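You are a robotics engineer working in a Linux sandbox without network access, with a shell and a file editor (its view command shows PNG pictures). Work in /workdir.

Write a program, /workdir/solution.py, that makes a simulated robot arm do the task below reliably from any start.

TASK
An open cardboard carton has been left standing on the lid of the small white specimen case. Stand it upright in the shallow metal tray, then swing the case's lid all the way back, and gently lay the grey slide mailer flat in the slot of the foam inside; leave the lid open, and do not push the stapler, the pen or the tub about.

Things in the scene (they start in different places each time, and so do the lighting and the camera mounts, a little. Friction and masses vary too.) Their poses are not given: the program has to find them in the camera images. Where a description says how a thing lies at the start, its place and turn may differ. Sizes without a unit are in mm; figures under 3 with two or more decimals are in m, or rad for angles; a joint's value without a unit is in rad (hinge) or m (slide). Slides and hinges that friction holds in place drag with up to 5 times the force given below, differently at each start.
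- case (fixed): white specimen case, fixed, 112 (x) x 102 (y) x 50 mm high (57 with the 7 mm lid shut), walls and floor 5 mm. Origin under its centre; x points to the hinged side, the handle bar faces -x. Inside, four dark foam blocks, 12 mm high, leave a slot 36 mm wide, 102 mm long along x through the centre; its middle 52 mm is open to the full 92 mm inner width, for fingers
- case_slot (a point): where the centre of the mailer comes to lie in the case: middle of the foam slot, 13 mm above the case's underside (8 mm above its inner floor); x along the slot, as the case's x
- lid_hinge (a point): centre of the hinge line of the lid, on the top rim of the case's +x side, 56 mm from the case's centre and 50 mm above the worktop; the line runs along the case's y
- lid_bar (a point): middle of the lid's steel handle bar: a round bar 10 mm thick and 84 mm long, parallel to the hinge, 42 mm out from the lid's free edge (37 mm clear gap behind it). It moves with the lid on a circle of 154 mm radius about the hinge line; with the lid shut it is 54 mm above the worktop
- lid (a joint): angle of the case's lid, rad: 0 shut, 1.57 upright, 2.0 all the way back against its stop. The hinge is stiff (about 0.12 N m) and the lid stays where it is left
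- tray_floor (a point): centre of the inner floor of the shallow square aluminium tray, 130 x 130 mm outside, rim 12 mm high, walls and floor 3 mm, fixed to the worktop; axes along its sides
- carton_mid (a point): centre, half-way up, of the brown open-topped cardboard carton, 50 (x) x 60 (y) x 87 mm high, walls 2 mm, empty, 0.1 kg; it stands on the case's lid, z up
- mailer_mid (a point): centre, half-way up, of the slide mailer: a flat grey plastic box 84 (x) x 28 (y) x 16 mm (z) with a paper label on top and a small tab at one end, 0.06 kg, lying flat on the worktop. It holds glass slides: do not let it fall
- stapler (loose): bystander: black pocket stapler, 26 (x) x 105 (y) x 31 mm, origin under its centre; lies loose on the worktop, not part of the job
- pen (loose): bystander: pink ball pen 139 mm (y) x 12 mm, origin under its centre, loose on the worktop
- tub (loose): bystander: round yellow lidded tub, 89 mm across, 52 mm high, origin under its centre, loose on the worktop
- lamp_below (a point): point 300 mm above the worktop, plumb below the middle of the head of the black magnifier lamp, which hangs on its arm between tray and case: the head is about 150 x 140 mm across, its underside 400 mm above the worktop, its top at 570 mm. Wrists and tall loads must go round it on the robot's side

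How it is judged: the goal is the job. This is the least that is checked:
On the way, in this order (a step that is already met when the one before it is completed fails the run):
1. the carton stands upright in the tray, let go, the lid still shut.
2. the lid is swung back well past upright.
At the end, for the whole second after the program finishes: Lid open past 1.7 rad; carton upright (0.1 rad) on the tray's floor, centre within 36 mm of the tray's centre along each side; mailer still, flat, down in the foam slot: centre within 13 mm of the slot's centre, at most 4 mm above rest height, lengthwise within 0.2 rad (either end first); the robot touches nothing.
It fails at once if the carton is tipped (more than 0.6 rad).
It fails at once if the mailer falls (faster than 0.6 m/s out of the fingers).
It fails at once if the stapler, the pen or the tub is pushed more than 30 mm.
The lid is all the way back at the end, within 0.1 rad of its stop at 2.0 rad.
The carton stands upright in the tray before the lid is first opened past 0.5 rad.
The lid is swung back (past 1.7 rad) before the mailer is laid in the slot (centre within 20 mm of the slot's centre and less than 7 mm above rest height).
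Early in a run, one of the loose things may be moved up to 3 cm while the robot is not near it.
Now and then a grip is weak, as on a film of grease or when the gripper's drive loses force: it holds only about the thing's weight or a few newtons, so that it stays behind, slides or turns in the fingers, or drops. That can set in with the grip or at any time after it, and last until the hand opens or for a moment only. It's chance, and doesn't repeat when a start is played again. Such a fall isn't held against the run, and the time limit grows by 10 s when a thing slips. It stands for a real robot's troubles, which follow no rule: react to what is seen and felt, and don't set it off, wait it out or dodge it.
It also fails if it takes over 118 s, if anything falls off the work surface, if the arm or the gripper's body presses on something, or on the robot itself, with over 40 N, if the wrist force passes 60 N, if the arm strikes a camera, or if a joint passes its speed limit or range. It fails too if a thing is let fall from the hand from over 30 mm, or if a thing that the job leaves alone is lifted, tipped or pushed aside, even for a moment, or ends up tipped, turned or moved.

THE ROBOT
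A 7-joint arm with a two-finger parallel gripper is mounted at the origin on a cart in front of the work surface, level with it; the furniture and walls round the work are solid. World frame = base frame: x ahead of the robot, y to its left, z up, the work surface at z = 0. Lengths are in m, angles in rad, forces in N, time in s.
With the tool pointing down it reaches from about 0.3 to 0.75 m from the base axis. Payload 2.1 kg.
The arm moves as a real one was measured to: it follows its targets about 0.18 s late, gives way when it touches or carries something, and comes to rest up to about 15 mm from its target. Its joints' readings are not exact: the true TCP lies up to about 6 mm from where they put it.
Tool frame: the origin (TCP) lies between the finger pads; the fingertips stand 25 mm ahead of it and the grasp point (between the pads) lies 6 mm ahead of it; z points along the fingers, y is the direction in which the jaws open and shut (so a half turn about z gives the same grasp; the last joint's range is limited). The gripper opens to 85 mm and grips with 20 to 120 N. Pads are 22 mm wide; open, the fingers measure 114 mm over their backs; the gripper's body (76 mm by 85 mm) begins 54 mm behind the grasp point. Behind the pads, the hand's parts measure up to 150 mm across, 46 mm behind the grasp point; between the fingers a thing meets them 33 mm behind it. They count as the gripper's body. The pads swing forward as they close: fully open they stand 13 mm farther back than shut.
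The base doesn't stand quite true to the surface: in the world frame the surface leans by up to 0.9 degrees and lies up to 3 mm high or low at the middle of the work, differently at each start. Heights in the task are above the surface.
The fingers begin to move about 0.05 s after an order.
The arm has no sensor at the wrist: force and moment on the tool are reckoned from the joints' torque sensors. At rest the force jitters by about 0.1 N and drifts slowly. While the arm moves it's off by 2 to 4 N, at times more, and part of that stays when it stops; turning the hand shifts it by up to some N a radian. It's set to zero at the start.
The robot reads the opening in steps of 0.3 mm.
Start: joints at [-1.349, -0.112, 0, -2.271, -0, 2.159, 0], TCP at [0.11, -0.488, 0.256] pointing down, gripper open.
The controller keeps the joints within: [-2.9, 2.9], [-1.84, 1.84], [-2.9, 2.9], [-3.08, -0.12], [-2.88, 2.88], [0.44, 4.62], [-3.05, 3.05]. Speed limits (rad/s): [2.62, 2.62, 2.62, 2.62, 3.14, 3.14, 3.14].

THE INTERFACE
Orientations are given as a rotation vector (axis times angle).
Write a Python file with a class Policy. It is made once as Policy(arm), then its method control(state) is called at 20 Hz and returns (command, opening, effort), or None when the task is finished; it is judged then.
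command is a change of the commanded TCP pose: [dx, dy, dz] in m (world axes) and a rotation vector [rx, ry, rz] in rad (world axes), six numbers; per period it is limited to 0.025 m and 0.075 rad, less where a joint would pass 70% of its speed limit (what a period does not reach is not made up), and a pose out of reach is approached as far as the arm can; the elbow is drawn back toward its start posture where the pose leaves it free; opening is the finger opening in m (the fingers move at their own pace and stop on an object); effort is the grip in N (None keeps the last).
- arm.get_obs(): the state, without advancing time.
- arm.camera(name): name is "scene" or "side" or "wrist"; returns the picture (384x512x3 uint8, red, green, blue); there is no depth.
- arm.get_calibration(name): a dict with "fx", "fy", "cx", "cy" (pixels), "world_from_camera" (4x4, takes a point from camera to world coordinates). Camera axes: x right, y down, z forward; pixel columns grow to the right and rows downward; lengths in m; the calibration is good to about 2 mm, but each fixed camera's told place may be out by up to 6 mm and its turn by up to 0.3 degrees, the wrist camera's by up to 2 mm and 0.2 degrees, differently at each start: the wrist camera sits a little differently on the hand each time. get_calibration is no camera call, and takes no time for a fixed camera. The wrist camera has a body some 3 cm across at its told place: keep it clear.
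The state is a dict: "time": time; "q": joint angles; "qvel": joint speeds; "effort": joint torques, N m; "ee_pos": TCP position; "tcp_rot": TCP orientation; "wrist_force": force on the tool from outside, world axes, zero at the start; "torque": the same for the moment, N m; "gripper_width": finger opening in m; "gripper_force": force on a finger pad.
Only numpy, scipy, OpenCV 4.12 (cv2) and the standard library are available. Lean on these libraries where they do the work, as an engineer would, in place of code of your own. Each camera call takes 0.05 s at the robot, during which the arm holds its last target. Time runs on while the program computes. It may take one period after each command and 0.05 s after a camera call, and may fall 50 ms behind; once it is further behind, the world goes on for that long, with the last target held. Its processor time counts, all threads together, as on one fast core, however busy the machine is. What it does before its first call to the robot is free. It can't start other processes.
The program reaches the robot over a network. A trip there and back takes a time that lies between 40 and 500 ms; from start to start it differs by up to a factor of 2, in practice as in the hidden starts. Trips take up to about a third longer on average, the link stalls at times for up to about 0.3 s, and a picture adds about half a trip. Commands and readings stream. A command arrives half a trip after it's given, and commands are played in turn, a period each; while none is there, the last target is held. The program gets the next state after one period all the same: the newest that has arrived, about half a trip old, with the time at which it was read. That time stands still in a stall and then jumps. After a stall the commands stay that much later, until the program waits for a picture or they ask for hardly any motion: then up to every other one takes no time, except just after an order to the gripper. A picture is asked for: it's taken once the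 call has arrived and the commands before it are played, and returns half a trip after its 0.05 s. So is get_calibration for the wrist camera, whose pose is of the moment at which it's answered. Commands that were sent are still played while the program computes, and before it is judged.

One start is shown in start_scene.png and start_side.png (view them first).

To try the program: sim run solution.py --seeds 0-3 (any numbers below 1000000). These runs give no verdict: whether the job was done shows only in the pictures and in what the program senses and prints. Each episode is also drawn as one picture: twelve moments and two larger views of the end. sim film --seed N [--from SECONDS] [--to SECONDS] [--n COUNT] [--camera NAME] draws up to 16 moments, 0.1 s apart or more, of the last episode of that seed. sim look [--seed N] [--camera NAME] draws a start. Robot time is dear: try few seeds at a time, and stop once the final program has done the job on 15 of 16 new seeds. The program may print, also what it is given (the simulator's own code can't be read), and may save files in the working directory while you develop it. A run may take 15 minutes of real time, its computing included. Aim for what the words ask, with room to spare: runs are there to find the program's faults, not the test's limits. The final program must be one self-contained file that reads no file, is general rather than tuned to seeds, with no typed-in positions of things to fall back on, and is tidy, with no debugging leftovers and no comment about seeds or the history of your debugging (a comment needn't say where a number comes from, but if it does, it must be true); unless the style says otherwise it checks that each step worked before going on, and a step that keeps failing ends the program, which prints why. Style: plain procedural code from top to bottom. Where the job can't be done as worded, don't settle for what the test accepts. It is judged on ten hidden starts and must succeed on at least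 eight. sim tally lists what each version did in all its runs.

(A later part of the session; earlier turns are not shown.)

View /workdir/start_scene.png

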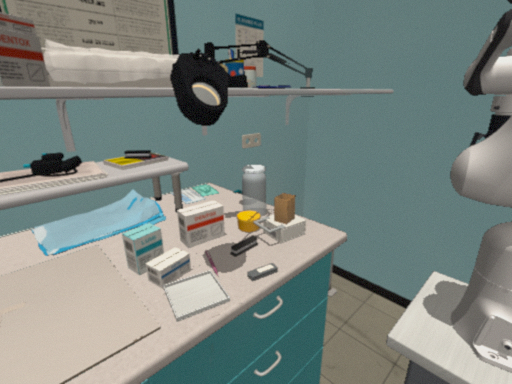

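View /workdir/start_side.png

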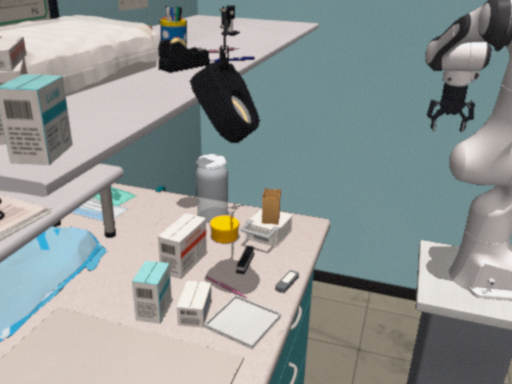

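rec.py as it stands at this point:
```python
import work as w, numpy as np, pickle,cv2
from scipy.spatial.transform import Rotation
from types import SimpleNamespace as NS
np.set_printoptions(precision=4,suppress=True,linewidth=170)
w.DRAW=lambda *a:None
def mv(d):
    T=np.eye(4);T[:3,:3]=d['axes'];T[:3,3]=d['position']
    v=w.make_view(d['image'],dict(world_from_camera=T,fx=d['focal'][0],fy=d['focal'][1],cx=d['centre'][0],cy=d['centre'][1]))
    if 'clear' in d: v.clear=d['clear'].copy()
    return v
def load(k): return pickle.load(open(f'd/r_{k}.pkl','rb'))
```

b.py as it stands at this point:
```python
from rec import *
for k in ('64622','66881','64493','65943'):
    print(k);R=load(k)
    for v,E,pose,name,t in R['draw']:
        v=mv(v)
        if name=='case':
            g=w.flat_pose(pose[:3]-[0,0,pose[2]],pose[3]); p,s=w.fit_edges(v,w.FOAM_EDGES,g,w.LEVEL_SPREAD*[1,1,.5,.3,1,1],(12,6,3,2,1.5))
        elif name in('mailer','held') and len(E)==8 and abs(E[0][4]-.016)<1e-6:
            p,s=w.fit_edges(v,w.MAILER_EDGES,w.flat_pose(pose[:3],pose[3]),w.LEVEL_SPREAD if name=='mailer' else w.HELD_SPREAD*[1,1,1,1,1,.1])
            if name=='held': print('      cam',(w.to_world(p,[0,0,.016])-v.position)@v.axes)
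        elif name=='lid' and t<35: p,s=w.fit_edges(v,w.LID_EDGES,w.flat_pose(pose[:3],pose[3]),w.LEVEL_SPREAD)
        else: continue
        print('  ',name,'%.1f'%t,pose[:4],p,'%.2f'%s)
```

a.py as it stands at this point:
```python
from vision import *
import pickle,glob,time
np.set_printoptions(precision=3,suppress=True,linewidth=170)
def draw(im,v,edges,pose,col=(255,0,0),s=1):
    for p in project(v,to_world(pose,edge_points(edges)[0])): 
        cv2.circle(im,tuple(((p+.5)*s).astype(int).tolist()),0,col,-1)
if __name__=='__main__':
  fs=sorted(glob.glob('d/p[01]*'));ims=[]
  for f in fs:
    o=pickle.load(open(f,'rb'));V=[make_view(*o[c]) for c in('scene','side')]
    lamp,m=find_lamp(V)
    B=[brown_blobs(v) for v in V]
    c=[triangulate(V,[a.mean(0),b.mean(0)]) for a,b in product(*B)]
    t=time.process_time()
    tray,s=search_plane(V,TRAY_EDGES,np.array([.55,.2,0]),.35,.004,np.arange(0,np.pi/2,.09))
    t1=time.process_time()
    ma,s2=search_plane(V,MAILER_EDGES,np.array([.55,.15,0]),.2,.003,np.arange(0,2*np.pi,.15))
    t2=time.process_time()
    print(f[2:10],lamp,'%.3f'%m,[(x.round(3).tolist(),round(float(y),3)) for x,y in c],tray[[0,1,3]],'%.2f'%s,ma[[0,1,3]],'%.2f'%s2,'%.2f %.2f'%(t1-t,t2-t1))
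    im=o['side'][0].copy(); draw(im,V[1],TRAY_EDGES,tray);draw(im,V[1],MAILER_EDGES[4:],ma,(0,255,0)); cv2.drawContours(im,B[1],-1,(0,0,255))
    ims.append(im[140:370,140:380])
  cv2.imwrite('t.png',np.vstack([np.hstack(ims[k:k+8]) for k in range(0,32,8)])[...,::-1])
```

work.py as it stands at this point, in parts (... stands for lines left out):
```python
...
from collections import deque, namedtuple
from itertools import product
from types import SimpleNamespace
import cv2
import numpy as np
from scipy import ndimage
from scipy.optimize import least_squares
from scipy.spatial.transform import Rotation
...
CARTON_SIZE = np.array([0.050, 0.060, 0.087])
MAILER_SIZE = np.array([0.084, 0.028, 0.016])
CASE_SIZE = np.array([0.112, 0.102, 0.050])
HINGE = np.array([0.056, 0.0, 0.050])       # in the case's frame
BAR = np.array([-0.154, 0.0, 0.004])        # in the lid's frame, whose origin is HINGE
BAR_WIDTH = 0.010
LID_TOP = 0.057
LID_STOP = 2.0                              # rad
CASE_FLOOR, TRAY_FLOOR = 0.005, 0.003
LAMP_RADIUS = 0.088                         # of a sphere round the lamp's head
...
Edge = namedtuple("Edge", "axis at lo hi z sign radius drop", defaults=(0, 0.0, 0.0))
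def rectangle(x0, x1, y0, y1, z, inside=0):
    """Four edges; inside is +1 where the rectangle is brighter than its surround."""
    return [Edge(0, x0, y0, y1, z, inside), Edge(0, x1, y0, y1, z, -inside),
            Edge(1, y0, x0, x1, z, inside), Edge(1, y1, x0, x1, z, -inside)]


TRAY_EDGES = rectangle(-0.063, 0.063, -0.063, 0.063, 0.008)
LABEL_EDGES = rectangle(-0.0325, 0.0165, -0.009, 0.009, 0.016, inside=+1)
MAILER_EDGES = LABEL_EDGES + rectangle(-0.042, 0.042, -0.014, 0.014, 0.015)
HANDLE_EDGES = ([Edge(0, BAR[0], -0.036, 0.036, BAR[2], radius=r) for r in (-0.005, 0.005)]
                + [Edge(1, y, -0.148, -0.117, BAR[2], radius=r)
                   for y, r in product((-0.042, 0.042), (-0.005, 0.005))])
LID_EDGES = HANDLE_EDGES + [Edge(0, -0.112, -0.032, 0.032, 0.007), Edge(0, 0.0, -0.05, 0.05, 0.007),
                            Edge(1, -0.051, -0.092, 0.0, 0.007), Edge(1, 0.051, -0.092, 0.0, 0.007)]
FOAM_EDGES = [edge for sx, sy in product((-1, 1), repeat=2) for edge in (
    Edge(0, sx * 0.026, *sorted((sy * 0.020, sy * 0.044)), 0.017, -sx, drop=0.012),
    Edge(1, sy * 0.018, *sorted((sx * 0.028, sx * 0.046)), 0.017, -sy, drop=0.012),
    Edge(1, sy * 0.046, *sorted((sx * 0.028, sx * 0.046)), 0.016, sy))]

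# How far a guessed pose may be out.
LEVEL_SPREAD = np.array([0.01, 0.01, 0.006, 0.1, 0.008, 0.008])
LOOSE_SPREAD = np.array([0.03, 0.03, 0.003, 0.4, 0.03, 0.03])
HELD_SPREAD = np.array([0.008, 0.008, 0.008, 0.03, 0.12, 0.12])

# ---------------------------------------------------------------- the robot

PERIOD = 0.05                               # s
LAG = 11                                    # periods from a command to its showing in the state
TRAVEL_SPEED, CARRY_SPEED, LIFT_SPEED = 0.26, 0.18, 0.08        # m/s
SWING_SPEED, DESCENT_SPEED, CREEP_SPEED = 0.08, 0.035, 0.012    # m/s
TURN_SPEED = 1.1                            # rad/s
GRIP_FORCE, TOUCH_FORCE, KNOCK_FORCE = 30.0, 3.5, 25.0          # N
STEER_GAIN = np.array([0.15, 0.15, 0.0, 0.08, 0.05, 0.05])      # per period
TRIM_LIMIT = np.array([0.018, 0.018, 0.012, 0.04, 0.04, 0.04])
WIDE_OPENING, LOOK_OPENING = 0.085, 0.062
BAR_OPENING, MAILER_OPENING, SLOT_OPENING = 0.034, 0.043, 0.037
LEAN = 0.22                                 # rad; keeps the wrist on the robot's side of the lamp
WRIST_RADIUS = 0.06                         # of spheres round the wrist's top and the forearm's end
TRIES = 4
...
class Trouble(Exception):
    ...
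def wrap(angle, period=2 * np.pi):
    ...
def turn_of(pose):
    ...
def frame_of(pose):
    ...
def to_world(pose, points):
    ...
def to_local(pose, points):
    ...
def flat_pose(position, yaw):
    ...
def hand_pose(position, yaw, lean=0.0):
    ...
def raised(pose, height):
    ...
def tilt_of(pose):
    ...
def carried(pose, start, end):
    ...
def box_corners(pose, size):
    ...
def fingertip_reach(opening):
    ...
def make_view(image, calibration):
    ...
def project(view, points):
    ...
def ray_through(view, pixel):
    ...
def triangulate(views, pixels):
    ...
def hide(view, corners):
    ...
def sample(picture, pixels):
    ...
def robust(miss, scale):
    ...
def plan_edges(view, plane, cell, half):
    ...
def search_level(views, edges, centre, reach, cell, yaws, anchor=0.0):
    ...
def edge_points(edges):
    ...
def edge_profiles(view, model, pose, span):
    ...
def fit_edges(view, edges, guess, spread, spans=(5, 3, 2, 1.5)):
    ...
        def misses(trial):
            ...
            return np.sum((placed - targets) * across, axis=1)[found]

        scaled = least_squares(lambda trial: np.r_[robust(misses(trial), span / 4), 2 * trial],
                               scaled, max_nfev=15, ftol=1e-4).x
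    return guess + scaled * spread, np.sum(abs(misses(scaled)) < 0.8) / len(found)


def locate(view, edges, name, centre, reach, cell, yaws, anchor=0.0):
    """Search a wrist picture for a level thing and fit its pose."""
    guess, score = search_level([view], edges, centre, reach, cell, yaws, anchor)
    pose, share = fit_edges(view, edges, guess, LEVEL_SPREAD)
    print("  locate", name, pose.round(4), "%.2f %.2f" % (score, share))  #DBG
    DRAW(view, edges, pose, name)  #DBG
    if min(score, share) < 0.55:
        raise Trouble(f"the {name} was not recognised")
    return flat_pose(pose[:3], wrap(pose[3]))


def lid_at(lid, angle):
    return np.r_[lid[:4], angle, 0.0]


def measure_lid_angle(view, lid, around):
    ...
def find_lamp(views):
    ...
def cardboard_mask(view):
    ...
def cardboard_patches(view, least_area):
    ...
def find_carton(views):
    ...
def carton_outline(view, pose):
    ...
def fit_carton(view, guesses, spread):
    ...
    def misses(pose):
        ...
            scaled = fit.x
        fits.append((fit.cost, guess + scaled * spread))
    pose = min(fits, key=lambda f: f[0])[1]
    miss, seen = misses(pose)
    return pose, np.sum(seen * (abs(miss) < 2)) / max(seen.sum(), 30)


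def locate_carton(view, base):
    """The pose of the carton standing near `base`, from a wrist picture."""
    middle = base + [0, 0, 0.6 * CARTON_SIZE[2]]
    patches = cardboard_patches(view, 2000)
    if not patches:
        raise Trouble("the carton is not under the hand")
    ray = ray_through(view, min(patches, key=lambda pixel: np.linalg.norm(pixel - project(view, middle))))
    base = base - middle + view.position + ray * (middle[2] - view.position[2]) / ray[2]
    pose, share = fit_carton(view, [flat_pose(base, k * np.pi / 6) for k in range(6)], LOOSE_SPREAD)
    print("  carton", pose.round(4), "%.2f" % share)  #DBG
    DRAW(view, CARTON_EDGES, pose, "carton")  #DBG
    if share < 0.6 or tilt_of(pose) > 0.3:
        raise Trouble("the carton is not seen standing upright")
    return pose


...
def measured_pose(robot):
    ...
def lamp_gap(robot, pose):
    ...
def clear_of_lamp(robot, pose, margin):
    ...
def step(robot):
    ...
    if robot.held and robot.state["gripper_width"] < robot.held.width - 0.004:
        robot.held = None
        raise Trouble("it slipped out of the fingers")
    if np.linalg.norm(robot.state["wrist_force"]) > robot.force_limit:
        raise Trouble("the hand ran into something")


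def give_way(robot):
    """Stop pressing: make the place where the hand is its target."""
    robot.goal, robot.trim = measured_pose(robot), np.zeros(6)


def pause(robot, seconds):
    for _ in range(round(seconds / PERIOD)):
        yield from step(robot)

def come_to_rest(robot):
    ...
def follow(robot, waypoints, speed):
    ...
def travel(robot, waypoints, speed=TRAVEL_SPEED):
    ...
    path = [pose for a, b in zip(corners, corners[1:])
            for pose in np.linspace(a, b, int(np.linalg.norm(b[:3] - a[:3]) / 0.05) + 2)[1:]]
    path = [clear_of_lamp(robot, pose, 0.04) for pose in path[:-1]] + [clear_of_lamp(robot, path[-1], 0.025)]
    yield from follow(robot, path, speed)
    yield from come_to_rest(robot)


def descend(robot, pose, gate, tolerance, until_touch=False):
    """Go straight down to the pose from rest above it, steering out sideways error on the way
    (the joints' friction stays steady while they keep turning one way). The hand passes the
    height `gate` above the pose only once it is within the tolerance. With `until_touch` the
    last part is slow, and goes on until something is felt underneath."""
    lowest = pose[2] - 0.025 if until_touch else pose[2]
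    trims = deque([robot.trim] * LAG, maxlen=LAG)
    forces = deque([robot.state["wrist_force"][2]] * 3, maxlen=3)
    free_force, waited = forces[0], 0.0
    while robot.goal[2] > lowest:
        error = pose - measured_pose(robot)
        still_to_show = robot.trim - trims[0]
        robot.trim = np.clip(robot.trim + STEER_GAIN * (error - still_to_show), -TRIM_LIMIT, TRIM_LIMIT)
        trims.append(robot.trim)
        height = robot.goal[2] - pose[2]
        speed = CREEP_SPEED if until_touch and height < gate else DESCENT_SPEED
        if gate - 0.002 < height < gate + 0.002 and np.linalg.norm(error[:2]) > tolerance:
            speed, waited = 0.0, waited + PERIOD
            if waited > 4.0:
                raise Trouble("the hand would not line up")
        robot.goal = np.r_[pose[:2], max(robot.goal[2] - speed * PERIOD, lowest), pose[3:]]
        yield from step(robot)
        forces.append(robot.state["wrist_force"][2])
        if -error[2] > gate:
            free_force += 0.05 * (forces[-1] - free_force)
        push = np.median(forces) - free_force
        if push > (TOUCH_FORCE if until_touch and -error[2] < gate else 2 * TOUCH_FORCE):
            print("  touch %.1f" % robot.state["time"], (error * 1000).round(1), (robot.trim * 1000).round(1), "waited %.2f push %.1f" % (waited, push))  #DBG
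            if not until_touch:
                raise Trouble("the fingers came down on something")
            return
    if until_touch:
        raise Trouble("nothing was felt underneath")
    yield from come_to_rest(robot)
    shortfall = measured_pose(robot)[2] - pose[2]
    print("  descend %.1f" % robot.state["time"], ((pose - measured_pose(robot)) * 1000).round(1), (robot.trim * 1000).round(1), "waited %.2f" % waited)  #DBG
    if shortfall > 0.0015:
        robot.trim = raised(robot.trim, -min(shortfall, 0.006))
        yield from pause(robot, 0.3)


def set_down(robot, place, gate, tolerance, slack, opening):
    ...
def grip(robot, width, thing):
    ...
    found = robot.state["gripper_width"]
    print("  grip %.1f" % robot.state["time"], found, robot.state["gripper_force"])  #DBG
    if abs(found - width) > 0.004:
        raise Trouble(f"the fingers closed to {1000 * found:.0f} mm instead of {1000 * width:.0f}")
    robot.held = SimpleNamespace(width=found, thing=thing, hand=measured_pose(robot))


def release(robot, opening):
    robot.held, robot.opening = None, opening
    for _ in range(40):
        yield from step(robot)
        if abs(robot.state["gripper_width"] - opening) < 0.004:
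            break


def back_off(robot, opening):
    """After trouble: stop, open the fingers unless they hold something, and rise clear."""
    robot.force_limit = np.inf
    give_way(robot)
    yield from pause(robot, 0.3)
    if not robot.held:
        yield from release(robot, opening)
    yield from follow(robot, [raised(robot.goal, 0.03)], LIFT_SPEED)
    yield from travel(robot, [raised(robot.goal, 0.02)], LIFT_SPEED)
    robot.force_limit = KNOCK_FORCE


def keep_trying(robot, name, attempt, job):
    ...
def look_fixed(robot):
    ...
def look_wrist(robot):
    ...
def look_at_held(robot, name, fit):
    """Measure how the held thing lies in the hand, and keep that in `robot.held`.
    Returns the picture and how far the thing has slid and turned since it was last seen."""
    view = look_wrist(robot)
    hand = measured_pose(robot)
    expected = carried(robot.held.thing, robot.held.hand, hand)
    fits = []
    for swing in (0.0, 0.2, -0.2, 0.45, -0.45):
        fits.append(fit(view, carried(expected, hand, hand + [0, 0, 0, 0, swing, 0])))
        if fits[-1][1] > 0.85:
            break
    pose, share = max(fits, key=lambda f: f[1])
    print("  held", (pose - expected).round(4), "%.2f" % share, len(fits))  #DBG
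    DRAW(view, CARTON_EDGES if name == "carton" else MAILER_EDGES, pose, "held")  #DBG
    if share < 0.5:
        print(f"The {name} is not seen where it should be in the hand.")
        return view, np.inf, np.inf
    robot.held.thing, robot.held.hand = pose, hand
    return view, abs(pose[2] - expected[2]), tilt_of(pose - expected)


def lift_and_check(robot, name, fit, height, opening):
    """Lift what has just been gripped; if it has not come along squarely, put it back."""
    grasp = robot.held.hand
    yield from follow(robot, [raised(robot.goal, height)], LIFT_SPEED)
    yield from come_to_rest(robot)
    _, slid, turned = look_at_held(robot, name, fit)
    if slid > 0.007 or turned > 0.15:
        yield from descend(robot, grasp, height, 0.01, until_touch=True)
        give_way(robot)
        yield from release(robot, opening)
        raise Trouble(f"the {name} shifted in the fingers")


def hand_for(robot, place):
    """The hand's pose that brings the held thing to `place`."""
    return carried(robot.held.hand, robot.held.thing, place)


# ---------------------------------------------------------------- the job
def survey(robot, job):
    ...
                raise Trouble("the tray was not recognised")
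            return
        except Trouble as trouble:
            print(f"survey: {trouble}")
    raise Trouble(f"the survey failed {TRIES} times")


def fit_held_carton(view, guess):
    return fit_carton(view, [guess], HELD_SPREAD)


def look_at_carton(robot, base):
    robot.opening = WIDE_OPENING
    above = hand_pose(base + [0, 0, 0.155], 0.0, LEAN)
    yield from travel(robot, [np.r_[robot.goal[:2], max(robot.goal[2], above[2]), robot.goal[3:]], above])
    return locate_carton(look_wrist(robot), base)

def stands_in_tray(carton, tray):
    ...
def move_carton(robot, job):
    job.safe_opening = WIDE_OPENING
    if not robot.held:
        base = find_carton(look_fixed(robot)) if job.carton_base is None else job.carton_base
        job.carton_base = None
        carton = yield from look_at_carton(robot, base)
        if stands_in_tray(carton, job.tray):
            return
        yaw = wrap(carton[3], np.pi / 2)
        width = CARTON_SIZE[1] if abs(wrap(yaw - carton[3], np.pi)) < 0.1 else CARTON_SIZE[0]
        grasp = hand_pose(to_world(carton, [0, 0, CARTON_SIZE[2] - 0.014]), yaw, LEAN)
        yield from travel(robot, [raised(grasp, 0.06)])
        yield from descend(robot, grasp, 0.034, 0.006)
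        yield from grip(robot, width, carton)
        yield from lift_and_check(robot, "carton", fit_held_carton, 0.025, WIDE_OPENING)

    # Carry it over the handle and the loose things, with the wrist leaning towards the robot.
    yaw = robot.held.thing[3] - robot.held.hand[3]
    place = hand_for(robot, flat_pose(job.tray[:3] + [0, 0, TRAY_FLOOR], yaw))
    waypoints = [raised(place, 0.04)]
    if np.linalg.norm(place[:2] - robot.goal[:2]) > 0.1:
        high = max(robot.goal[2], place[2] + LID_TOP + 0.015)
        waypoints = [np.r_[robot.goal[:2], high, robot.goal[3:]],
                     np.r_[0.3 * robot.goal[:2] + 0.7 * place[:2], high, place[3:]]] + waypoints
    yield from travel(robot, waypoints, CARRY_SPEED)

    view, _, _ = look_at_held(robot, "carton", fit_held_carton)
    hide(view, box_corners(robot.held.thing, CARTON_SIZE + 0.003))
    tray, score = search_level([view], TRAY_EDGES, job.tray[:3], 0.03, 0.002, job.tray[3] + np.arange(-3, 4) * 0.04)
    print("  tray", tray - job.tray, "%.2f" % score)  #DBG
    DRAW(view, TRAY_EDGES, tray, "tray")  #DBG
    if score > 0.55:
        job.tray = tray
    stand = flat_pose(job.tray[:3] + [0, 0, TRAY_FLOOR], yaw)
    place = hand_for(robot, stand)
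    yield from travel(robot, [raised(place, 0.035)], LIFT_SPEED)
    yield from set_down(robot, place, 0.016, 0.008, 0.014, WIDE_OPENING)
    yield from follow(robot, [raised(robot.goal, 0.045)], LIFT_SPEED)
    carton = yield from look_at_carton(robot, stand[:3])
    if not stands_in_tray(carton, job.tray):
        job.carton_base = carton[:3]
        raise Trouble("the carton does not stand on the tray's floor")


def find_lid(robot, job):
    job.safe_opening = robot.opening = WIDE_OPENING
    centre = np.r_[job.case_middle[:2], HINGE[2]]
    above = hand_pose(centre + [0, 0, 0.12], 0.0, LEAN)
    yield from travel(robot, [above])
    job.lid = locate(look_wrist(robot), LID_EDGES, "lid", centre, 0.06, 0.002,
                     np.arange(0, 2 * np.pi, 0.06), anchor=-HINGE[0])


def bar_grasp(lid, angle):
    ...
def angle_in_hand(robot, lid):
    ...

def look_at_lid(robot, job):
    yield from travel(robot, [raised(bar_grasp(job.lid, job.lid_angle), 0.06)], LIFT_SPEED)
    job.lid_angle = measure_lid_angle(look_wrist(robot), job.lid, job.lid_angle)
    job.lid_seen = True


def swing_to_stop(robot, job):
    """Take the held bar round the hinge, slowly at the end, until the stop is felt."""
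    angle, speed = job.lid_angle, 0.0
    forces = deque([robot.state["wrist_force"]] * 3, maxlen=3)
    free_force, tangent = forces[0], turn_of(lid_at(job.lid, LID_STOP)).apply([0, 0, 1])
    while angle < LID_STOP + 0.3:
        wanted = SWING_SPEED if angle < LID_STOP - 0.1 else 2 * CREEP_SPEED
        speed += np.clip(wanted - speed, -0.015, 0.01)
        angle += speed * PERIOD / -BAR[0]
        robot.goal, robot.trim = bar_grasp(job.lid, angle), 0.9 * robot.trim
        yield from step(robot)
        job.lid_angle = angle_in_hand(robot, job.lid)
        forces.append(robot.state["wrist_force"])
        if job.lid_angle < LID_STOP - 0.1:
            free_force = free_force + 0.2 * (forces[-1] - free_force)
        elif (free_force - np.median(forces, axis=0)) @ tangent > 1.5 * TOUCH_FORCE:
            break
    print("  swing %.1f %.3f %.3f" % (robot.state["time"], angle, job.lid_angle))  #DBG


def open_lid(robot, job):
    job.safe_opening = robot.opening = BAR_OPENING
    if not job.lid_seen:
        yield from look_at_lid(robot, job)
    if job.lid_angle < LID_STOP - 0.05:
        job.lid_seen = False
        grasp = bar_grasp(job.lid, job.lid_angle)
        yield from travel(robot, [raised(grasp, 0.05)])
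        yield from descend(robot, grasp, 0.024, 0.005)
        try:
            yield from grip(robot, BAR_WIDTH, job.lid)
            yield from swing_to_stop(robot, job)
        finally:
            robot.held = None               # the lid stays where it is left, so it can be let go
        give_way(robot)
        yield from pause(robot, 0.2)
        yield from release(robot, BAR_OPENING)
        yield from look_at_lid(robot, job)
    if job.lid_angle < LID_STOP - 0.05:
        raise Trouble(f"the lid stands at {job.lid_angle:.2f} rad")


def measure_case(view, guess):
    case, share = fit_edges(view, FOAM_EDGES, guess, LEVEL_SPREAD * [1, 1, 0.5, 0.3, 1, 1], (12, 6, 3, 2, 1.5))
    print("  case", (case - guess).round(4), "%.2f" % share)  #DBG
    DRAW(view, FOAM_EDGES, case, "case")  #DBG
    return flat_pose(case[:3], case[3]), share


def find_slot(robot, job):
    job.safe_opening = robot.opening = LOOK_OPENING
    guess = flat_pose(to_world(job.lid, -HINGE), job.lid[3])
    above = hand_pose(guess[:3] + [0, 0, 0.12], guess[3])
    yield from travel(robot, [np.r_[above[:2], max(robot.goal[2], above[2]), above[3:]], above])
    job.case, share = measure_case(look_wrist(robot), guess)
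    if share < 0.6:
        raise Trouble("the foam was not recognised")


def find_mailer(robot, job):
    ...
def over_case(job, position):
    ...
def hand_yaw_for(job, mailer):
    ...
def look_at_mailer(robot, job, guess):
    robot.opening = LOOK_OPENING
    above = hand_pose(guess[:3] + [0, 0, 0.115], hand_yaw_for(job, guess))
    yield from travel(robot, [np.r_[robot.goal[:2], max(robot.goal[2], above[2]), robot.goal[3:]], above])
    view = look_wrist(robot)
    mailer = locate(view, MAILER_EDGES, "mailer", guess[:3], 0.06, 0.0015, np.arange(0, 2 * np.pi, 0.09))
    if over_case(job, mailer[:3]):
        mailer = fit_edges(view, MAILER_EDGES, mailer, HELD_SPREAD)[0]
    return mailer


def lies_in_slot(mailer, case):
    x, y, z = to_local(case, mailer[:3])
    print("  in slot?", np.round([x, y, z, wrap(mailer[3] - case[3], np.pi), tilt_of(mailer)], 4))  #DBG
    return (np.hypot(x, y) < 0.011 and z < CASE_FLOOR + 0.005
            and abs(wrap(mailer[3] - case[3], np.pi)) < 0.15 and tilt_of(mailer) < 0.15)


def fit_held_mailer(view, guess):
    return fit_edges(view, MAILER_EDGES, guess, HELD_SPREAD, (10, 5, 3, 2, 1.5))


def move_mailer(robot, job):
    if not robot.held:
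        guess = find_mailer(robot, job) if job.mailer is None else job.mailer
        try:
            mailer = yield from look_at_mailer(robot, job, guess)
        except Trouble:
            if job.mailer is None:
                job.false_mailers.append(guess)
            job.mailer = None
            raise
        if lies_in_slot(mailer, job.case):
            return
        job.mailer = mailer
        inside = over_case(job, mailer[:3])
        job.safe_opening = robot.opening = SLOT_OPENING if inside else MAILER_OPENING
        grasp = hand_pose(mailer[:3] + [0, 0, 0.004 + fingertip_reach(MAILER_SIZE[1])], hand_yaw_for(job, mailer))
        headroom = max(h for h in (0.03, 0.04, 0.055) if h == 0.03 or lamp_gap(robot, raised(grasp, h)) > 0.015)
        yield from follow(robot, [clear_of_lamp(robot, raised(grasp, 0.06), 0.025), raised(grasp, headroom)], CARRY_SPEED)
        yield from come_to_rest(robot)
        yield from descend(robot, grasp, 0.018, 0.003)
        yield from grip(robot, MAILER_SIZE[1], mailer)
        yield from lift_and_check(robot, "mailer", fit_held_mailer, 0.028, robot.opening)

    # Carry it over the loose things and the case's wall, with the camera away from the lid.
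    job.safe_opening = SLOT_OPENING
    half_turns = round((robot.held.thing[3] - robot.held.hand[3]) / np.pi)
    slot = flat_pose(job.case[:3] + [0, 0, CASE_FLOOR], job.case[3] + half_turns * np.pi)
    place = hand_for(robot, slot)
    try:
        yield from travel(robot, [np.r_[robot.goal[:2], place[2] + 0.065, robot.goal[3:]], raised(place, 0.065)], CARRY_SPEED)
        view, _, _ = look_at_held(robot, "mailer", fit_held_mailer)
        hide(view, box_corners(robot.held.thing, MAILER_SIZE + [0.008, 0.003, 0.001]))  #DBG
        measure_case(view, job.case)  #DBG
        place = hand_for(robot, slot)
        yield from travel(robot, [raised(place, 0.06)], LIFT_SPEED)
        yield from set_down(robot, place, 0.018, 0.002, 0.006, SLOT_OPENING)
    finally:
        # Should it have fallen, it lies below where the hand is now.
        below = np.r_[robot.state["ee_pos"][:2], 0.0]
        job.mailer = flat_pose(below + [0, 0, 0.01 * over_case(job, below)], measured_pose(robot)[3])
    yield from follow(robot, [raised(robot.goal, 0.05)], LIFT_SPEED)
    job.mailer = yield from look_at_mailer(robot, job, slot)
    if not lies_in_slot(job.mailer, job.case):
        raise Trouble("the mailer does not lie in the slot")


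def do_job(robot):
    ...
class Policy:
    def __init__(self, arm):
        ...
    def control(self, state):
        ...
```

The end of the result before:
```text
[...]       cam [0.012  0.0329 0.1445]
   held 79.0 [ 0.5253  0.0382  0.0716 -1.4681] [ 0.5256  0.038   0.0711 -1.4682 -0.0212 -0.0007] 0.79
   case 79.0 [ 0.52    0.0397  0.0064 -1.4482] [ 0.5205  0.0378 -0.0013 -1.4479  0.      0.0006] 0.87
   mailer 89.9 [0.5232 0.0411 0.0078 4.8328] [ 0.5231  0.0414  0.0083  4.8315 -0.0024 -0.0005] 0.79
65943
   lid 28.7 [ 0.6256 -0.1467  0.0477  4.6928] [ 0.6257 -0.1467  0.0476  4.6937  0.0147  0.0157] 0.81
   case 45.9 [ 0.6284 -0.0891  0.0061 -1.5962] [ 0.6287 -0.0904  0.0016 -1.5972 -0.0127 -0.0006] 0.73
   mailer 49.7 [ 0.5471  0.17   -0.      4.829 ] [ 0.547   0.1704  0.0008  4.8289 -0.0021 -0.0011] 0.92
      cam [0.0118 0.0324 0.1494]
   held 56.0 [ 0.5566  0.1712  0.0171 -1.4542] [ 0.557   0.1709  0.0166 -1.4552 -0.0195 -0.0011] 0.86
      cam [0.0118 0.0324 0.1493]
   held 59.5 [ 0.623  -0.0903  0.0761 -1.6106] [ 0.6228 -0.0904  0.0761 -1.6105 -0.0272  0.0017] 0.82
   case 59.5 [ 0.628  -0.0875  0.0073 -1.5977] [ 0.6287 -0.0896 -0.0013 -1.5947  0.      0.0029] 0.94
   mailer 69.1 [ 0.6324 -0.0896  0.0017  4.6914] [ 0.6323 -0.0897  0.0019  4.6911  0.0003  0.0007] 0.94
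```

```bash
cd /workdir; cat > b.py <<'E'
from rec import *
import sys
def run(E,tag):
  print(tag)
  for k in ('64622','66881','64493','65943'):
    R=load(k);L=R['log'];out=[]
    T=np.array([l[0]['time'] for l in L]);Z=np.array([l[0]['ee_pos'][2] for l in L]);W=np.array([l[0]['gripper_width'] for l in L])
    m=np.abs(W-.0271)<.0005; m&=T>45; i0=np.nonzero(m)[0]; seg=np.split(i0,np.nonzero(np.diff(i0)>3)[0]+1)[-1]
    zg,zp=Z[seg[1]],Z[seg[-3]]
    for v,E0,pose,name,t in R['draw']:
        if not(name in('mailer','held') and len(E0)==8 and abs(E0[0][4]-.016)<1e-6) or (k=='64493' and t<60): continue
        v=mv(v); p,s=w.fit_edges(v,E,w.flat_pose(pose[:3],pose[3]),np.array([.01,.01,.02,.1,.008,.008]))
        zt=v.position[2]-.1175
        # TCP height above the mailer's underside, by each picture
        d=(zt-p[2]) if name=='held' else ((zg if t<T[seg[0]] else zp)-p[2])
        out.append('%s %.1f (%.2f)'%(name,1000*d,s))
    print('  ',k,out)
run(w.MAILER_EDGES,'all');run(w.LABEL_EDGES,'label')
run(w.rectangle(-.0325,.0165,-.0085,.0085,.016,1),'label 17')
B=[e._replace(drop=.012) for e in w.rectangle(-.042,.042,-.014,.014,.014,-1)]
run(w.LABEL_EDGES+B,'signed body');run(w.LABEL_EDGES+B[2:],'signed sides');run(B,'body')
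E
python3 b.py
```

```text
all
   64622 ['mailer 27.2 (0.98)', 'held 23.4 (0.81)', 'mailer 24.6 (0.89)']
   66881 ['mailer 30.9 (0.89)', 'held 25.3 (0.81)', 'held 24.8 (0.81)', 'mailer 23.7 (0.71)']
   64493 ['mailer 30.7 (0.95)', 'held 27.9 (0.80)', 'held 24.7 (0.87)', 'mailer 22.6 (0.79)']
   65943 ['mailer 28.8 (0.93)', 'held 32.0 (0.91)', 'held 30.4 (0.87)', 'mailer 33.0 (0.96)']
label
   64622 ['mailer 30.9 (1.00)', 'held 24.2 (0.85)', 'mailer 30.9 (1.00)']
   66881 ['mailer 34.0 (0.92)', 'held 26.7 (0.90)', 'held 24.9 (0.70)', 'mailer 30.5 (1.00)']
   64493 ['mailer 32.0 (1.00)', 'held 29.3 (0.98)', 'held 26.1 (0.81)', 'mailer 32.2 (1.00)']
   65943 ['mailer 36.2 (1.00)', 'held 32.7 (0.82)', 'held 31.2 (0.84)', 'mailer 37.6 (0.98)']
label 17
   64622 ['mailer 27.5 (1.00)', 'held 23.3 (1.00)', 'mailer 27.5 (1.00)']
   66881 ['mailer 26.9 (0.97)', 'held 24.7 (1.00)', 'held 23.7 (1.00)', 'mailer 26.5 (1.00)']
   64493 ['mailer 28.6 (1.00)', 'held 28.3 (0.96)', 'held 25.3 (0.96)', 'mailer 22.7 (0.92)']
   65943 ['mailer 32.3 (1.00)', 'held 31.2 (1.00)', 'held 29.7 (1.00)', 'mailer 32.3 (0.98)']
signed body
   64622 ['mailer 25.3 (0.94)', 'held 23.8 (0.69)', 'mailer 27.6 (0.95)']
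   66881 ['mailer 25.9 (0.82)', 'held 23.8 (0.67)', 'held 24.4 (0.70)', 'mailer 24.0 (0.68)']
   64493 ['mailer 26.5 (0.91)', 'held 25.5 (0.68)', 'held 23.0 (0.74)', 'mailer 19.9 (0.66)']
   65943 ['mailer 31.8 (0.89)', 'held 29.7 (0.77)', 'held 30.0 (0.77)', 'mailer 31.3 (0.86)']
signed sides
   64622 ['mailer 27.3 (0.97)', 'held 23.9 (0.90)', 'mailer 28.5 (0.97)']
   66881 ['mailer 27.3 (0.83)', 'held 25.3 (0.80)', 'held 24.8 (0.86)', 'mailer 27.3 (0.74)']
   64493 ['mailer 28.3 (1.00)', 'held 28.1 (0.65)', 'held 25.5 (0.78)', 'mailer 23.5 (0.72)']
   65943 ['mailer 33.2 (0.98)', 'held 32.0 (0.72)', 'held 30.3 (0.87)', 'mailer 32.6 (0.88)']
body
   64622 ['mailer 24.3 (0.96)', 'held 21.0 (0.75)', 'mailer 26.3 (0.96)']
   66881 ['mailer 24.0 (0.76)', 'held 23.4 (0.89)', 'held 23.6 (0.77)', 'mailer 21.9 (0.62)']
   64493 ['mailer 24.7 (0.98)', 'held 25.2 (0.83)', 'held 22.9 (0.91)', 'mailer 19.8 (0.73)']
   65943 ['mailer 30.5 (0.94)', 'held 29.3 (0.96)', 'held 28.2 (0.96)', 'mailer 30.0 (0.80)']
```

```bash
cd /workdir; sed -i '/^run(/d;/^B=/d' b.py; cat >> b.py <<'E'
for L,Wd in ((.048,.017),(.047,.017),(.048,.0165),(.048,.016)): run(w.rectangle(-.008-L/2,-.008+L/2,-Wd/2,Wd/2,.0163,1),(L,Wd))
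E
python3 b.py
```

```text
(0.048, 0.017)
   64622 ['mailer 24.6 (1.00)', 'held 21.7 (1.00)', 'mailer 24.7 (1.00)']
   66881 ['mailer 24.2 (0.98)', 'held 23.5 (1.00)', 'held 22.5 (1.00)', 'mailer 23.6 (1.00)']
   64493 ['mailer 25.8 (1.00)', 'held 26.1 (0.98)', 'held 23.6 (0.98)', 'mailer 25.5 (1.00)']
   65943 ['mailer 29.8 (1.00)', 'held 29.8 (1.00)', 'held 28.3 (1.00)', 'mailer 29.7 (0.98)']
(0.047, 0.017)
   64622 ['mailer 21.5 (1.00)', 'held 19.6 (1.00)', 'mailer 21.5 (1.00)']
   66881 ['mailer 21.8 (0.98)', 'held 21.8 (1.00)', 'held 20.9 (1.00)', 'mailer 20.2 (1.00)']
   64493 ['mailer 22.8 (1.00)', 'held 24.0 (0.96)', 'held 21.4 (0.96)', 'mailer 22.7 (1.00)']
   65943 ['mailer 26.2 (1.00)', 'held 27.8 (1.00)', 'held 26.2 (0.98)', 'mailer 26.9 (0.98)']
(0.048, 0.0165)
   64622 ['mailer 21.2 (0.93)', 'held 21.0 (0.98)', 'mailer 19.0 (0.88)']
   66881 ['mailer 21.3 (0.97)', 'held 22.0 (1.00)', 'held 20.9 (1.00)', 'mailer 21.6 (1.00)']
   64493 ['mailer 23.8 (1.00)', 'held 26.0 (0.80)', 'held 22.9 (0.98)', 'mailer 21.8 (1.00)']
   65943 ['mailer 27.3 (1.00)', 'held 27.2 (0.88)', 'held 26.7 (0.98)', 'mailer 27.0 (0.98)']
(0.048, 0.016)
   64622 ['mailer 12.0 (0.88)', 'held 21.6 (0.81)', 'mailer 11.5 (0.88)']
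   66881 ['mailer 11.8 (0.87)', 'held 16.1 (0.87)', 'held 15.8 (0.88)', 'mailer 10.5 (0.88)']
   64493 ['mailer 12.5 (0.88)', 'held 26.4 (0.63)', 'held 23.5 (0.73)', 'mailer 12.4 (0.88)']
   65943 ['mailer 17.8 (0.88)', 'held 29.8 (0.62)', 'held 27.5 (0.62)', 'mailer 16.6 (0.87)']
```

```bash
cd /workdir; python3 - <<'E'
s=open('work.py').read()
def rep(a,b,n=1):
    global s
    assert s.count(a)>=1,a
    s=s.replace(a,b)
rep("rectangle(-0.0325, 0.0165, -0.009, 0.009, 0.016, inside=+1)","rectangle(-0.032, 0.016, -0.0085, 0.0085, 0.016, inside=+1)")
rep("HELD_SPREAD = np.array([0.008, 0.008, 0.008, 0.03, 0.12, 0.12])","HELD_SPREAD = np.array([0.008, 0.008, 0.008, 0.03, 0.06, 0.06])")
rep('''def locate(view, edges, name, centre, reach, cell, yaws, anchor=0.0):
    """Search a wrist picture for a level thing and fit its pose."""
    guess, score = search_level([view], edges, centre, reach, cell, yaws, anchor)
    pose, share = fit_edges(view, edges, guess, LEVEL_SPREAD)
    print("  locate", name, pose.round(4), "%.2f %.2f" % (score, share))  #DBG
    DRAW(view, edges, pose, name)  #DBG
    if min(score, share) < 0.55:
        raise Trouble(f"the {name} was not recognised")
    return flat_pose(pose[:3], wrap(pose[3]))
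''','''def locate_lid(view, centre):
    """The pose of the shut lid, whose middle is near `centre`, from a wrist picture."""
    guess, score = search_level([view], LID_EDGES, centre, 0.06, 0.002, np.arange(0, 2 * np.pi, 0.06), -HINGE[0])
    pose, share = fit_edges(view, LID_EDGES, guess, LEVEL_SPREAD)
    print("  lid", pose.round(4), "%.2f %.2f" % (score, share))  #DBG
    DRAW(view, LID_EDGES, pose, "lid")  #DBG
    if min(score, share) < 0.55:
        raise Trouble("the lid was not recognised")
    return flat_pose(pose[:3], wrap(pose[3]))


def locate_mailer(view, centre):
    """The pose of the mailer lying label up near `centre`, from a wrist picture."""
    guess, score = search_level([view], MAILER_EDGES, centre, 0.06, 0.0015, np.arange(0, 2 * np.pi, 0.09))
    pose, share = fit_edges(view, LABEL_EDGES, guess, LEVEL_SPREAD * [1, 1, 3, 1, 1, 1])
    print("  mailer", pose.round(4), "%.2f %.2f" % (score, share))  #DBG
    DRAW(view, MAILER_EDGES, pose, "mailer")  #DBG
    if min(score, share) < 0.65:
        raise Trouble("the mailer was not recognised")
    return flat_pose(pose[:3], wrap(pose[3]))


def fit_case(view, guess):
    """The pose of the open case, by its foam, and the share of the foam's edges that was found."""
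    pose, share = fit_edges(view, FOAM_EDGES, guess, LEVEL_SPREAD * [1, 1, 1, 0.3, 1, 1], (12, 6, 3, 2, 1.5))
    print("  case", (pose - guess).round(4), "%.2f" % share)  #DBG
    DRAW(view, FOAM_EDGES, pose, "case")  #DBG
    return flat_pose(pose[:3], pose[3]), share


def fit_held_mailer(view, guess):
    return fit_edges(view, LABEL_EDGES, guess, HELD_SPREAD * [1, 1, 1, 1, 1, 0.2], (8, 5, 3, 2, 1.5))
''')
rep('''def fit_held_mailer(view, guess):
    return fit_edges(view, MAILER_EDGES, guess, HELD_SPREAD, (10, 5, 3, 2, 1.5))


''','')
a=s.index("def measure_case"); b=s.index("def find_slot"); s=s[:a]+s[b:]
rep("measure_case(look","fit_case(look")
rep('''def fit_held_carton(view, guess):
    return fit_carton(view, [guess], HELD_SPREAD)


''','')
rep('''def locate_carton(''','''def fit_held_carton(view, guess):
    return fit_carton(view, [guess], HELD_SPREAD)


def locate_carton(''')
rep('''    above = hand_pose(centre + [0, 0, 0.12], 0.0, LEAN)
    yield from travel(robot, [above])
    job.lid = locate(look_wrist(robot), LID_EDGES, "lid", centre, 0.06, 0.002,
                     np.arange(0, 2 * np.pi, 0.06), anchor=-HINGE[0])
''','''    yield from travel(robot, [hand_pose(centre + [0, 0, 0.12], 0.0, LEAN)])
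    job.lid = locate_lid(look_wrist(robot), centre)
''')
rep('''    view = look_wrist(robot)
    mailer = locate(view, MAILER_EDGES, "mailer", guess[:3], 0.06, 0.0015, np.arange(0, 2 * np.pi, 0.09))
    if over_case(job, mailer[:3]):
        mailer = fit_edges(view, MAILER_EDGES, mailer, HELD_SPREAD)[0]
    return mailer
''','''    return locate_mailer(look_wrist(robot), guess[:3])
''')
rep('''    return (np.hypot(x, y) < 0.011 and z < CASE_FLOOR + 0.005
            and abs(wrap(mailer[3] - case[3], np.pi)) < 0.15 and tilt_of(mailer) < 0.15)
''','''    askew = abs(wrap(mailer[3] - case[3], np.pi))
    return abs(x) < 0.011 and abs(y) < 0.0065 and z < CASE_FLOOR + 0.0055 and askew < 0.13
''')
# descend
a=s.index("def descend("); b=s.index("def release(")
s=s[:a]+'''def descend(robot, pose, gate, tolerance, feel=0.0):
    """Go straight down to the pose from rest above it, steering out sideways error on the way.
    The hand passes the height `gate` above the pose only once it is within the tolerance. With
    `feel` it creeps from there on, at most that far past the pose, until it meets resistance.
    Returns whether it did."""
    trims = deque([robot.trim] * LAG, maxlen=LAG)
    forces = deque([robot.state["wrist_force"][2]] * 3, maxlen=3)
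    free_force, waited = forces[0], 0.0
    while robot.goal[2] > pose[2] - feel:
        error = pose - measured_pose(robot)
        still_to_show = robot.trim - trims[0]
        robot.trim = np.clip(robot.trim + STEER_GAIN * (error - still_to_show), -TRIM_LIMIT, TRIM_LIMIT)
        trims.append(robot.trim)
        height = robot.goal[2] - pose[2]
        speed = CREEP_SPEED if feel and height < gate else DESCENT_SPEED
        if gate <= height < gate + 0.002 and np.linalg.norm(error[:2]) > tolerance and waited < 3.0:
            speed, waited = 0.0, waited + PERIOD
        robot.goal = np.r_[pose[:2], max(robot.goal[2] - speed * PERIOD, pose[2] - feel), pose[3:]]
        yield from step(robot)
        forces.append(robot.state["wrist_force"][2])
        near = -error[2] < gate
        if not near:
            free_force += 0.03 * (forces[-1] - free_force)
        if np.median(forces) - free_force > (TOUCH_FORCE if feel and near else 2 * TOUCH_FORCE):
            print("  touch %.1f" % robot.state["time"], (error * 1000).round(1), (robot.trim * 1000).round(1), "waited %.2f" % waited)  #DBG
            return True
    print("  descend %.1f" % robot.state["time"], (error * 1000).round(1), (robot.trim * 1000).round(1), "waited %.2f" % waited)  #DBG
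    return False


def set_down(robot, place, gate, tolerance, slack, opening):
    """Lower what is held until it stands, and let go if the hand is then within `slack` of `place`."""
    above = np.r_[place[:2], max(robot.goal[2], place[2] + gate + 0.01), place[3:]]
    if np.linalg.norm((above - robot.goal) * [1, 1, 1, 0.1, 0.1, 0.1]) > 0.008:
        yield from travel(robot, [above], LIFT_SPEED)
    if not (yield from descend(robot, place, gate, tolerance, feel=0.03)):
        raise Trouble("nothing was felt underneath")
    too_high = measured_pose(robot)[2] - place[2]
    if too_high > slack:
        raise Trouble(f"it came down on something {1000 * too_high:.0f} mm too high")
    yield from let_go(robot, opening)


def take_hold(robot, grasp, gate, tolerance, width):
    """Go down to the grasp and close the fingers on a thing `width` across."""
    if (yield from descend(robot, grasp, gate, tolerance)):
        raise Trouble("the fingers came down on something")
    yield from come_to_rest(robot)
    shortfall = measured_pose(robot)[2] - grasp[2]
    print("  at grasp", ((grasp - measured_pose(robot)) * 1000).round(1))  #DBG
    if shortfall > 0.008:
        raise Trouble("the fingers did not get down to the grasp")
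    robot.trim, robot.opening = raised(robot.trim, -max(shortfall, 0.0)), 0.0
    yield from pause(robot, 0.1)
    yield from come_to_rest(robot)
    for _ in range(20):
        before = robot.state
        yield from pause(robot, 0.1)
        closing = before["gripper_width"] - robot.state["gripper_width"]
        if robot.state["time"] > before["time"] + PERIOD and closing < 0.0005:
            break
    found = robot.state["gripper_width"]
    print("  grip %.1f %.4f %.0f" % (robot.state["time"], found, robot.state["gripper_force"]))  #DBG
    if abs(found - width) > 0.004:
        raise Trouble(f"the fingers closed to {1000 * found:.0f} mm instead of {1000 * width:.0f}")
    if robot.state["gripper_force"] < GRIP_FORCE / 2:
        raise Trouble("the grip is weak")
    robot.held = SimpleNamespace(width=found)


def let_go(robot, opening):
    """Take the strain out of the arm, so that it does not spring, and open the fingers."""
    give_way(robot)
    yield from pause(robot, 0.25)
    yield from release(robot, opening)


'''+s[b:]
rep('''    for swing in (0.0, 0.2, -0.2, 0.45, -0.45):
        fits.append(fit(view, carried(expected, hand, hand + [0, 0, 0, 0, swing, 0])))
''','''    for slide, swing in ((0, 0), (0.008, 0), (0.018, 0), (0, 0.25), (0, -0.25), (0.008, 0.5), (0.008, -0.5)):
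        fits.append(fit(view, carried(expected, hand, hand + [0, 0, -slide, 0, swing, 0])))
''')
rep("    if share < 0.5:\n        print(f","    if share < 0.65:\n        print(f")
a=s.index("def lift_and_check("); b=s.index("def hand_for(")
s=s[:a]+'''def lift(robot, name, thing, fit, height, opening):
    """Lift the thing just gripped; if it does not come along squarely, put it back."""
    grasp = robot.held.hand = measured_pose(robot)
    off_centre = to_local(grasp, thing[:3]) * [0, 1, 0]     # the closing jaws have centred it
    robot.held.thing = np.r_[thing[:3] - turn_of(grasp).apply(off_centre), thing[3:]]
    yield from follow(robot, [raised(robot.goal, height + 0.006)], LIFT_SPEED)
    yield from come_to_rest(robot)
    _, slid, turned = look_at_held(robot, name, fit)
    if slid > 0.007 or turned > 0.15:
        yield from descend(robot, grasp, height / 2, 0.01, feel=0.012)
        yield from let_go(robot, opening)
        raise Trouble(f"the {name} shifted in the fingers")


'''+s[b:]
rep('''        yield from descend(robot, grasp, 0.034, 0.006)
        yield from grip(robot, width, carton)
        yield from lift_and_check(robot, "carton", fit_held_carton, 0.025, WIDE_OPENING)
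''','''        yield from take_hold(robot, grasp, 0.034, 0.006, width)
        yield from lift(robot, "carton", carton, fit_held_carton, 0.02, WIDE_OPENING)
''')
rep('''    place = hand_for(robot, stand)
    yield from travel(robot, [raised(place, 0.035)], LIFT_SPEED)
    yield from set_down(robot, place,''','''    yield from set_down(robot, hand_for(robot, stand),''')
a=s.index("def swing_to_stop("); b=s.index("def open_lid(")
s=s[:a]+'''def swing_to_stop(robot, job):
    """Take the held bar round the hinge, creeping at the end, until the stop is felt."""
    angle, speed, least_drag = job.lid_angle, 0.0, np.inf
    tangent = turn_of(lid_at(job.lid, LID_STOP)).apply([0, 0, 1])
    drags = deque(maxlen=5)
    while angle < LID_STOP + 0.25:
        wanted = SWING_SPEED if angle < LID_STOP - 0.04 else CREEP_SPEED
        speed += np.clip(wanted - speed, -0.015, 0.01)
        angle += speed * PERIOD / -BAR[0]
        robot.goal, robot.trim = bar_grasp(job.lid, angle), 0.9 * robot.trim
        yield from step(robot)
        job.lid_angle = angle_in_hand(robot, job.lid)
        drags.append(-robot.state["wrist_force"] @ tangent)
        if job.lid_angle > LID_STOP - 0.07:
            least_drag = min(least_drag, np.mean(drags))
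        if np.mean(drags) > least_drag + TOUCH_FORCE:
            break
    print("  swing %.1f %.3f %.3f" % (robot.state["time"], angle, job.lid_angle))  #DBG


'''+s[b:]
rep('''        yield from descend(robot, grasp, 0.024, 0.005)
        try:
            yield from grip(robot, BAR_WIDTH, job.lid)
''','''        yield from take_hold(robot, grasp, 0.024, 0.005, BAR_WIDTH)
        try:
''')
rep('''        give_way(robot)
        yield from pause(robot, 0.2)
        yield from release(robot, BAR_OPENING)
''','''        yield from let_go(robot, BAR_OPENING)
''')
rep('''        yield from descend(robot, grasp, 0.018, 0.003)
        yield from grip(robot, MAILER_SIZE[1], mailer)
        yield from lift_and_check(robot, "mailer", fit_held_mailer, 0.028, robot.opening)
''','''        yield from take_hold(robot, grasp, 0.018, 0.003, MAILER_SIZE[1])
        yield from lift(robot, "mailer", mailer, fit_held_mailer, 0.022, job.safe_opening)
''')
rep('''        hide(view, box_corners(robot.held.thing, MAILER_SIZE + [0.008, 0.003, 0.001]))  #DBG
        measure_case(view, job.case)  #DBG
        place = hand_for(robot, slot)
        yield from travel(robot, [raised(place, 0.06)], LIFT_SPEED)
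        yield from set_down(robot, place,''','''        hide(view, box_corners(robot.held.thing, MAILER_SIZE + [0.008, 0.003, 0.001]))
        case, share = fit_case(view, job.case)
        if share > 0.7:
            job.case = case
        slot = flat_pose(job.case[:3] + [0, 0, CASE_FLOOR], job.case[3] + half_turns * np.pi)
        yield from set_down(robot, hand_for(robot, slot),''')
open('work.py','w').write(s)
E
cat > b.py <<'E'
from rec import *
from itertools import product
def foam(o,zo,i=.018,x=.026):
    return [e for sx,sy in product((-1,1),repeat=2) for e in (w.Edge(0,sx*x,*sorted((sy*.021,sy*.043)),.016,-sx,drop=.011),w.Edge(1,sy*i,*sorted((sx*.029,sx*.045)),.016,-sy,drop=.011),w.Edge(1,sy*o,*sorted((sx*.029,sx*.045)),zo,sy))]
for E,tag in [(foam(.046,.016),'46'),(foam(.045,.016),'45'),(foam(.0455,.016),'45.5'),(foam(.0455,.016,.0185,.0265),'45.5 inset'),(foam(.045,.016,.0185,.0265),'45 inset')]:
  print(tag)
  for k in ('64622','66881','64493','65943'):
    R=load(k);v,_,pose,_,_=R['draw'][-1]; z=w.fit_edges(mv(v),w.LABEL_EDGES,w.flat_pose(pose[:3],pose[3]),w.LEVEL_SPREAD*[1,1,3,1,1,1])[0][2]-.005; out=[]
    for v,_,pose,name,t in R['draw']:
        if name=='case':
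            p,s=w.fit_edges(mv(v),E,w.flat_pose(pose[:3]-[0,0,pose[2]],pose[3]),w.LEVEL_SPREAD*[1,1,1,.3,1,1],(12,6,3,2,1.5)); out.append('%.4f %.4f dz %.1f p %.3f (%.2f)'%(p[0],p[1],1000*(p[2]-z),p[4],s))
    print('  ',out)
E
python3 b.py
```

```text
46
   ['0.5843 -0.0695 dz -1.3 p -0.008 (0.88)', '0.5841 -0.0688 dz -2.0 p 0.001 (0.68)', '0.5836 -0.0686 dz -2.1 p 0.000 (0.75)']
   ['0.5056 -0.0657 dz -1.8 p -0.008 (0.97)', '0.5054 -0.0655 dz -2.5 p -0.004 (0.92)']
   ['0.5206 0.0375 dz 1.2 p -0.010 (0.87)', '0.5205 0.0376 dz -1.7 p -0.002 (0.86)']
   ['0.6286 -0.0904 dz 1.6 p -0.010 (0.82)', '0.6287 -0.0899 dz -1.8 p -0.001 (0.86)']
45
   ['0.5842 -0.0686 dz 2.5 p -0.005 (0.99)', '0.5839 -0.0678 dz 2.4 p -0.005 (0.80)', '0.5835 -0.0675 dz 1.0 p 0.000 (0.72)']
   ['0.5055 -0.0647 dz 1.8 p -0.002 (1.00)', '0.5053 -0.0645 dz 1.3 p -0.002 (1.00)']
   ['0.5205 0.0380 dz 2.8 p -0.005 (1.00)', '0.5203 0.0385 dz 2.3 p -0.003 (1.00)']
   ['0.6285 -0.0901 dz 2.9 p -0.007 (1.00)', '0.6283 -0.0888 dz 2.7 p -0.000 (1.00)']
45.5
   ['0.5843 -0.0691 dz 0.8 p -0.009 (1.00)', '0.5840 -0.0683 dz 0.4 p -0.005 (0.80)', '0.5836 -0.0681 dz -0.6 p 0.000 (0.75)']
   ['0.5056 -0.0652 dz -0.1 p -0.004 (1.00)', '0.5054 -0.0650 dz -0.5 p -0.004 (1.00)']
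   ['0.5206 0.0375 dz 1.2 p -0.010 (1.00)', '0.5204 0.0380 dz 0.6 p -0.005 (1.00)']
   ['0.6286 -0.0905 dz 1.4 p -0.009 (0.99)', '0.6285 -0.0894 dz 0.3 p -0.000 (0.96)']
45.5 inset
   ['0.5843 -0.0695 dz -0.5 p -0.000 (0.97)', '0.5839 -0.0688 dz -0.1 p -0.002 (0.78)', '0.5836 -0.0686 dz -0.6 p 0.000 (0.71)']
   ['0.5057 -0.0657 dz -1.4 p 0.003 (0.97)', '0.5053 -0.0655 dz -1.1 p 0.002 (1.00)']
   ['0.5208 0.0370 dz -0.4 p -0.000 (0.99)', '0.5205 0.0374 dz -0.3 p -0.000 (1.00)']
   ['0.6285 -0.0910 dz 0.1 p -0.003 (1.00)', '0.6284 -0.0899 dz -0.0 p 0.001 (1.00)']
45 inset
   ['0.5843 -0.0689 dz 1.4 p 0.005 (0.97)', '0.5838 -0.0683 dz 1.5 p 0.004 (0.65)', '0.5834 -0.0680 dz 1.0 p 0.000 (0.65)']
   ['0.5059 -0.0654 dz -0.3 p 0.005 (0.80)', '0.5052 -0.0650 dz 0.6 p 0.005 (0.88)']
   ['0.5209 0.0375 dz 0.7 p 0.004 (0.90)', '0.5202 0.0380 dz 1.4 p 0.004 (0.92)']
   ['0.6287 -0.0907 dz 0.9 p 0.000 (0.96)', '0.6282 -0.0894 dz 2.0 p 0.003 (0.91)']
```

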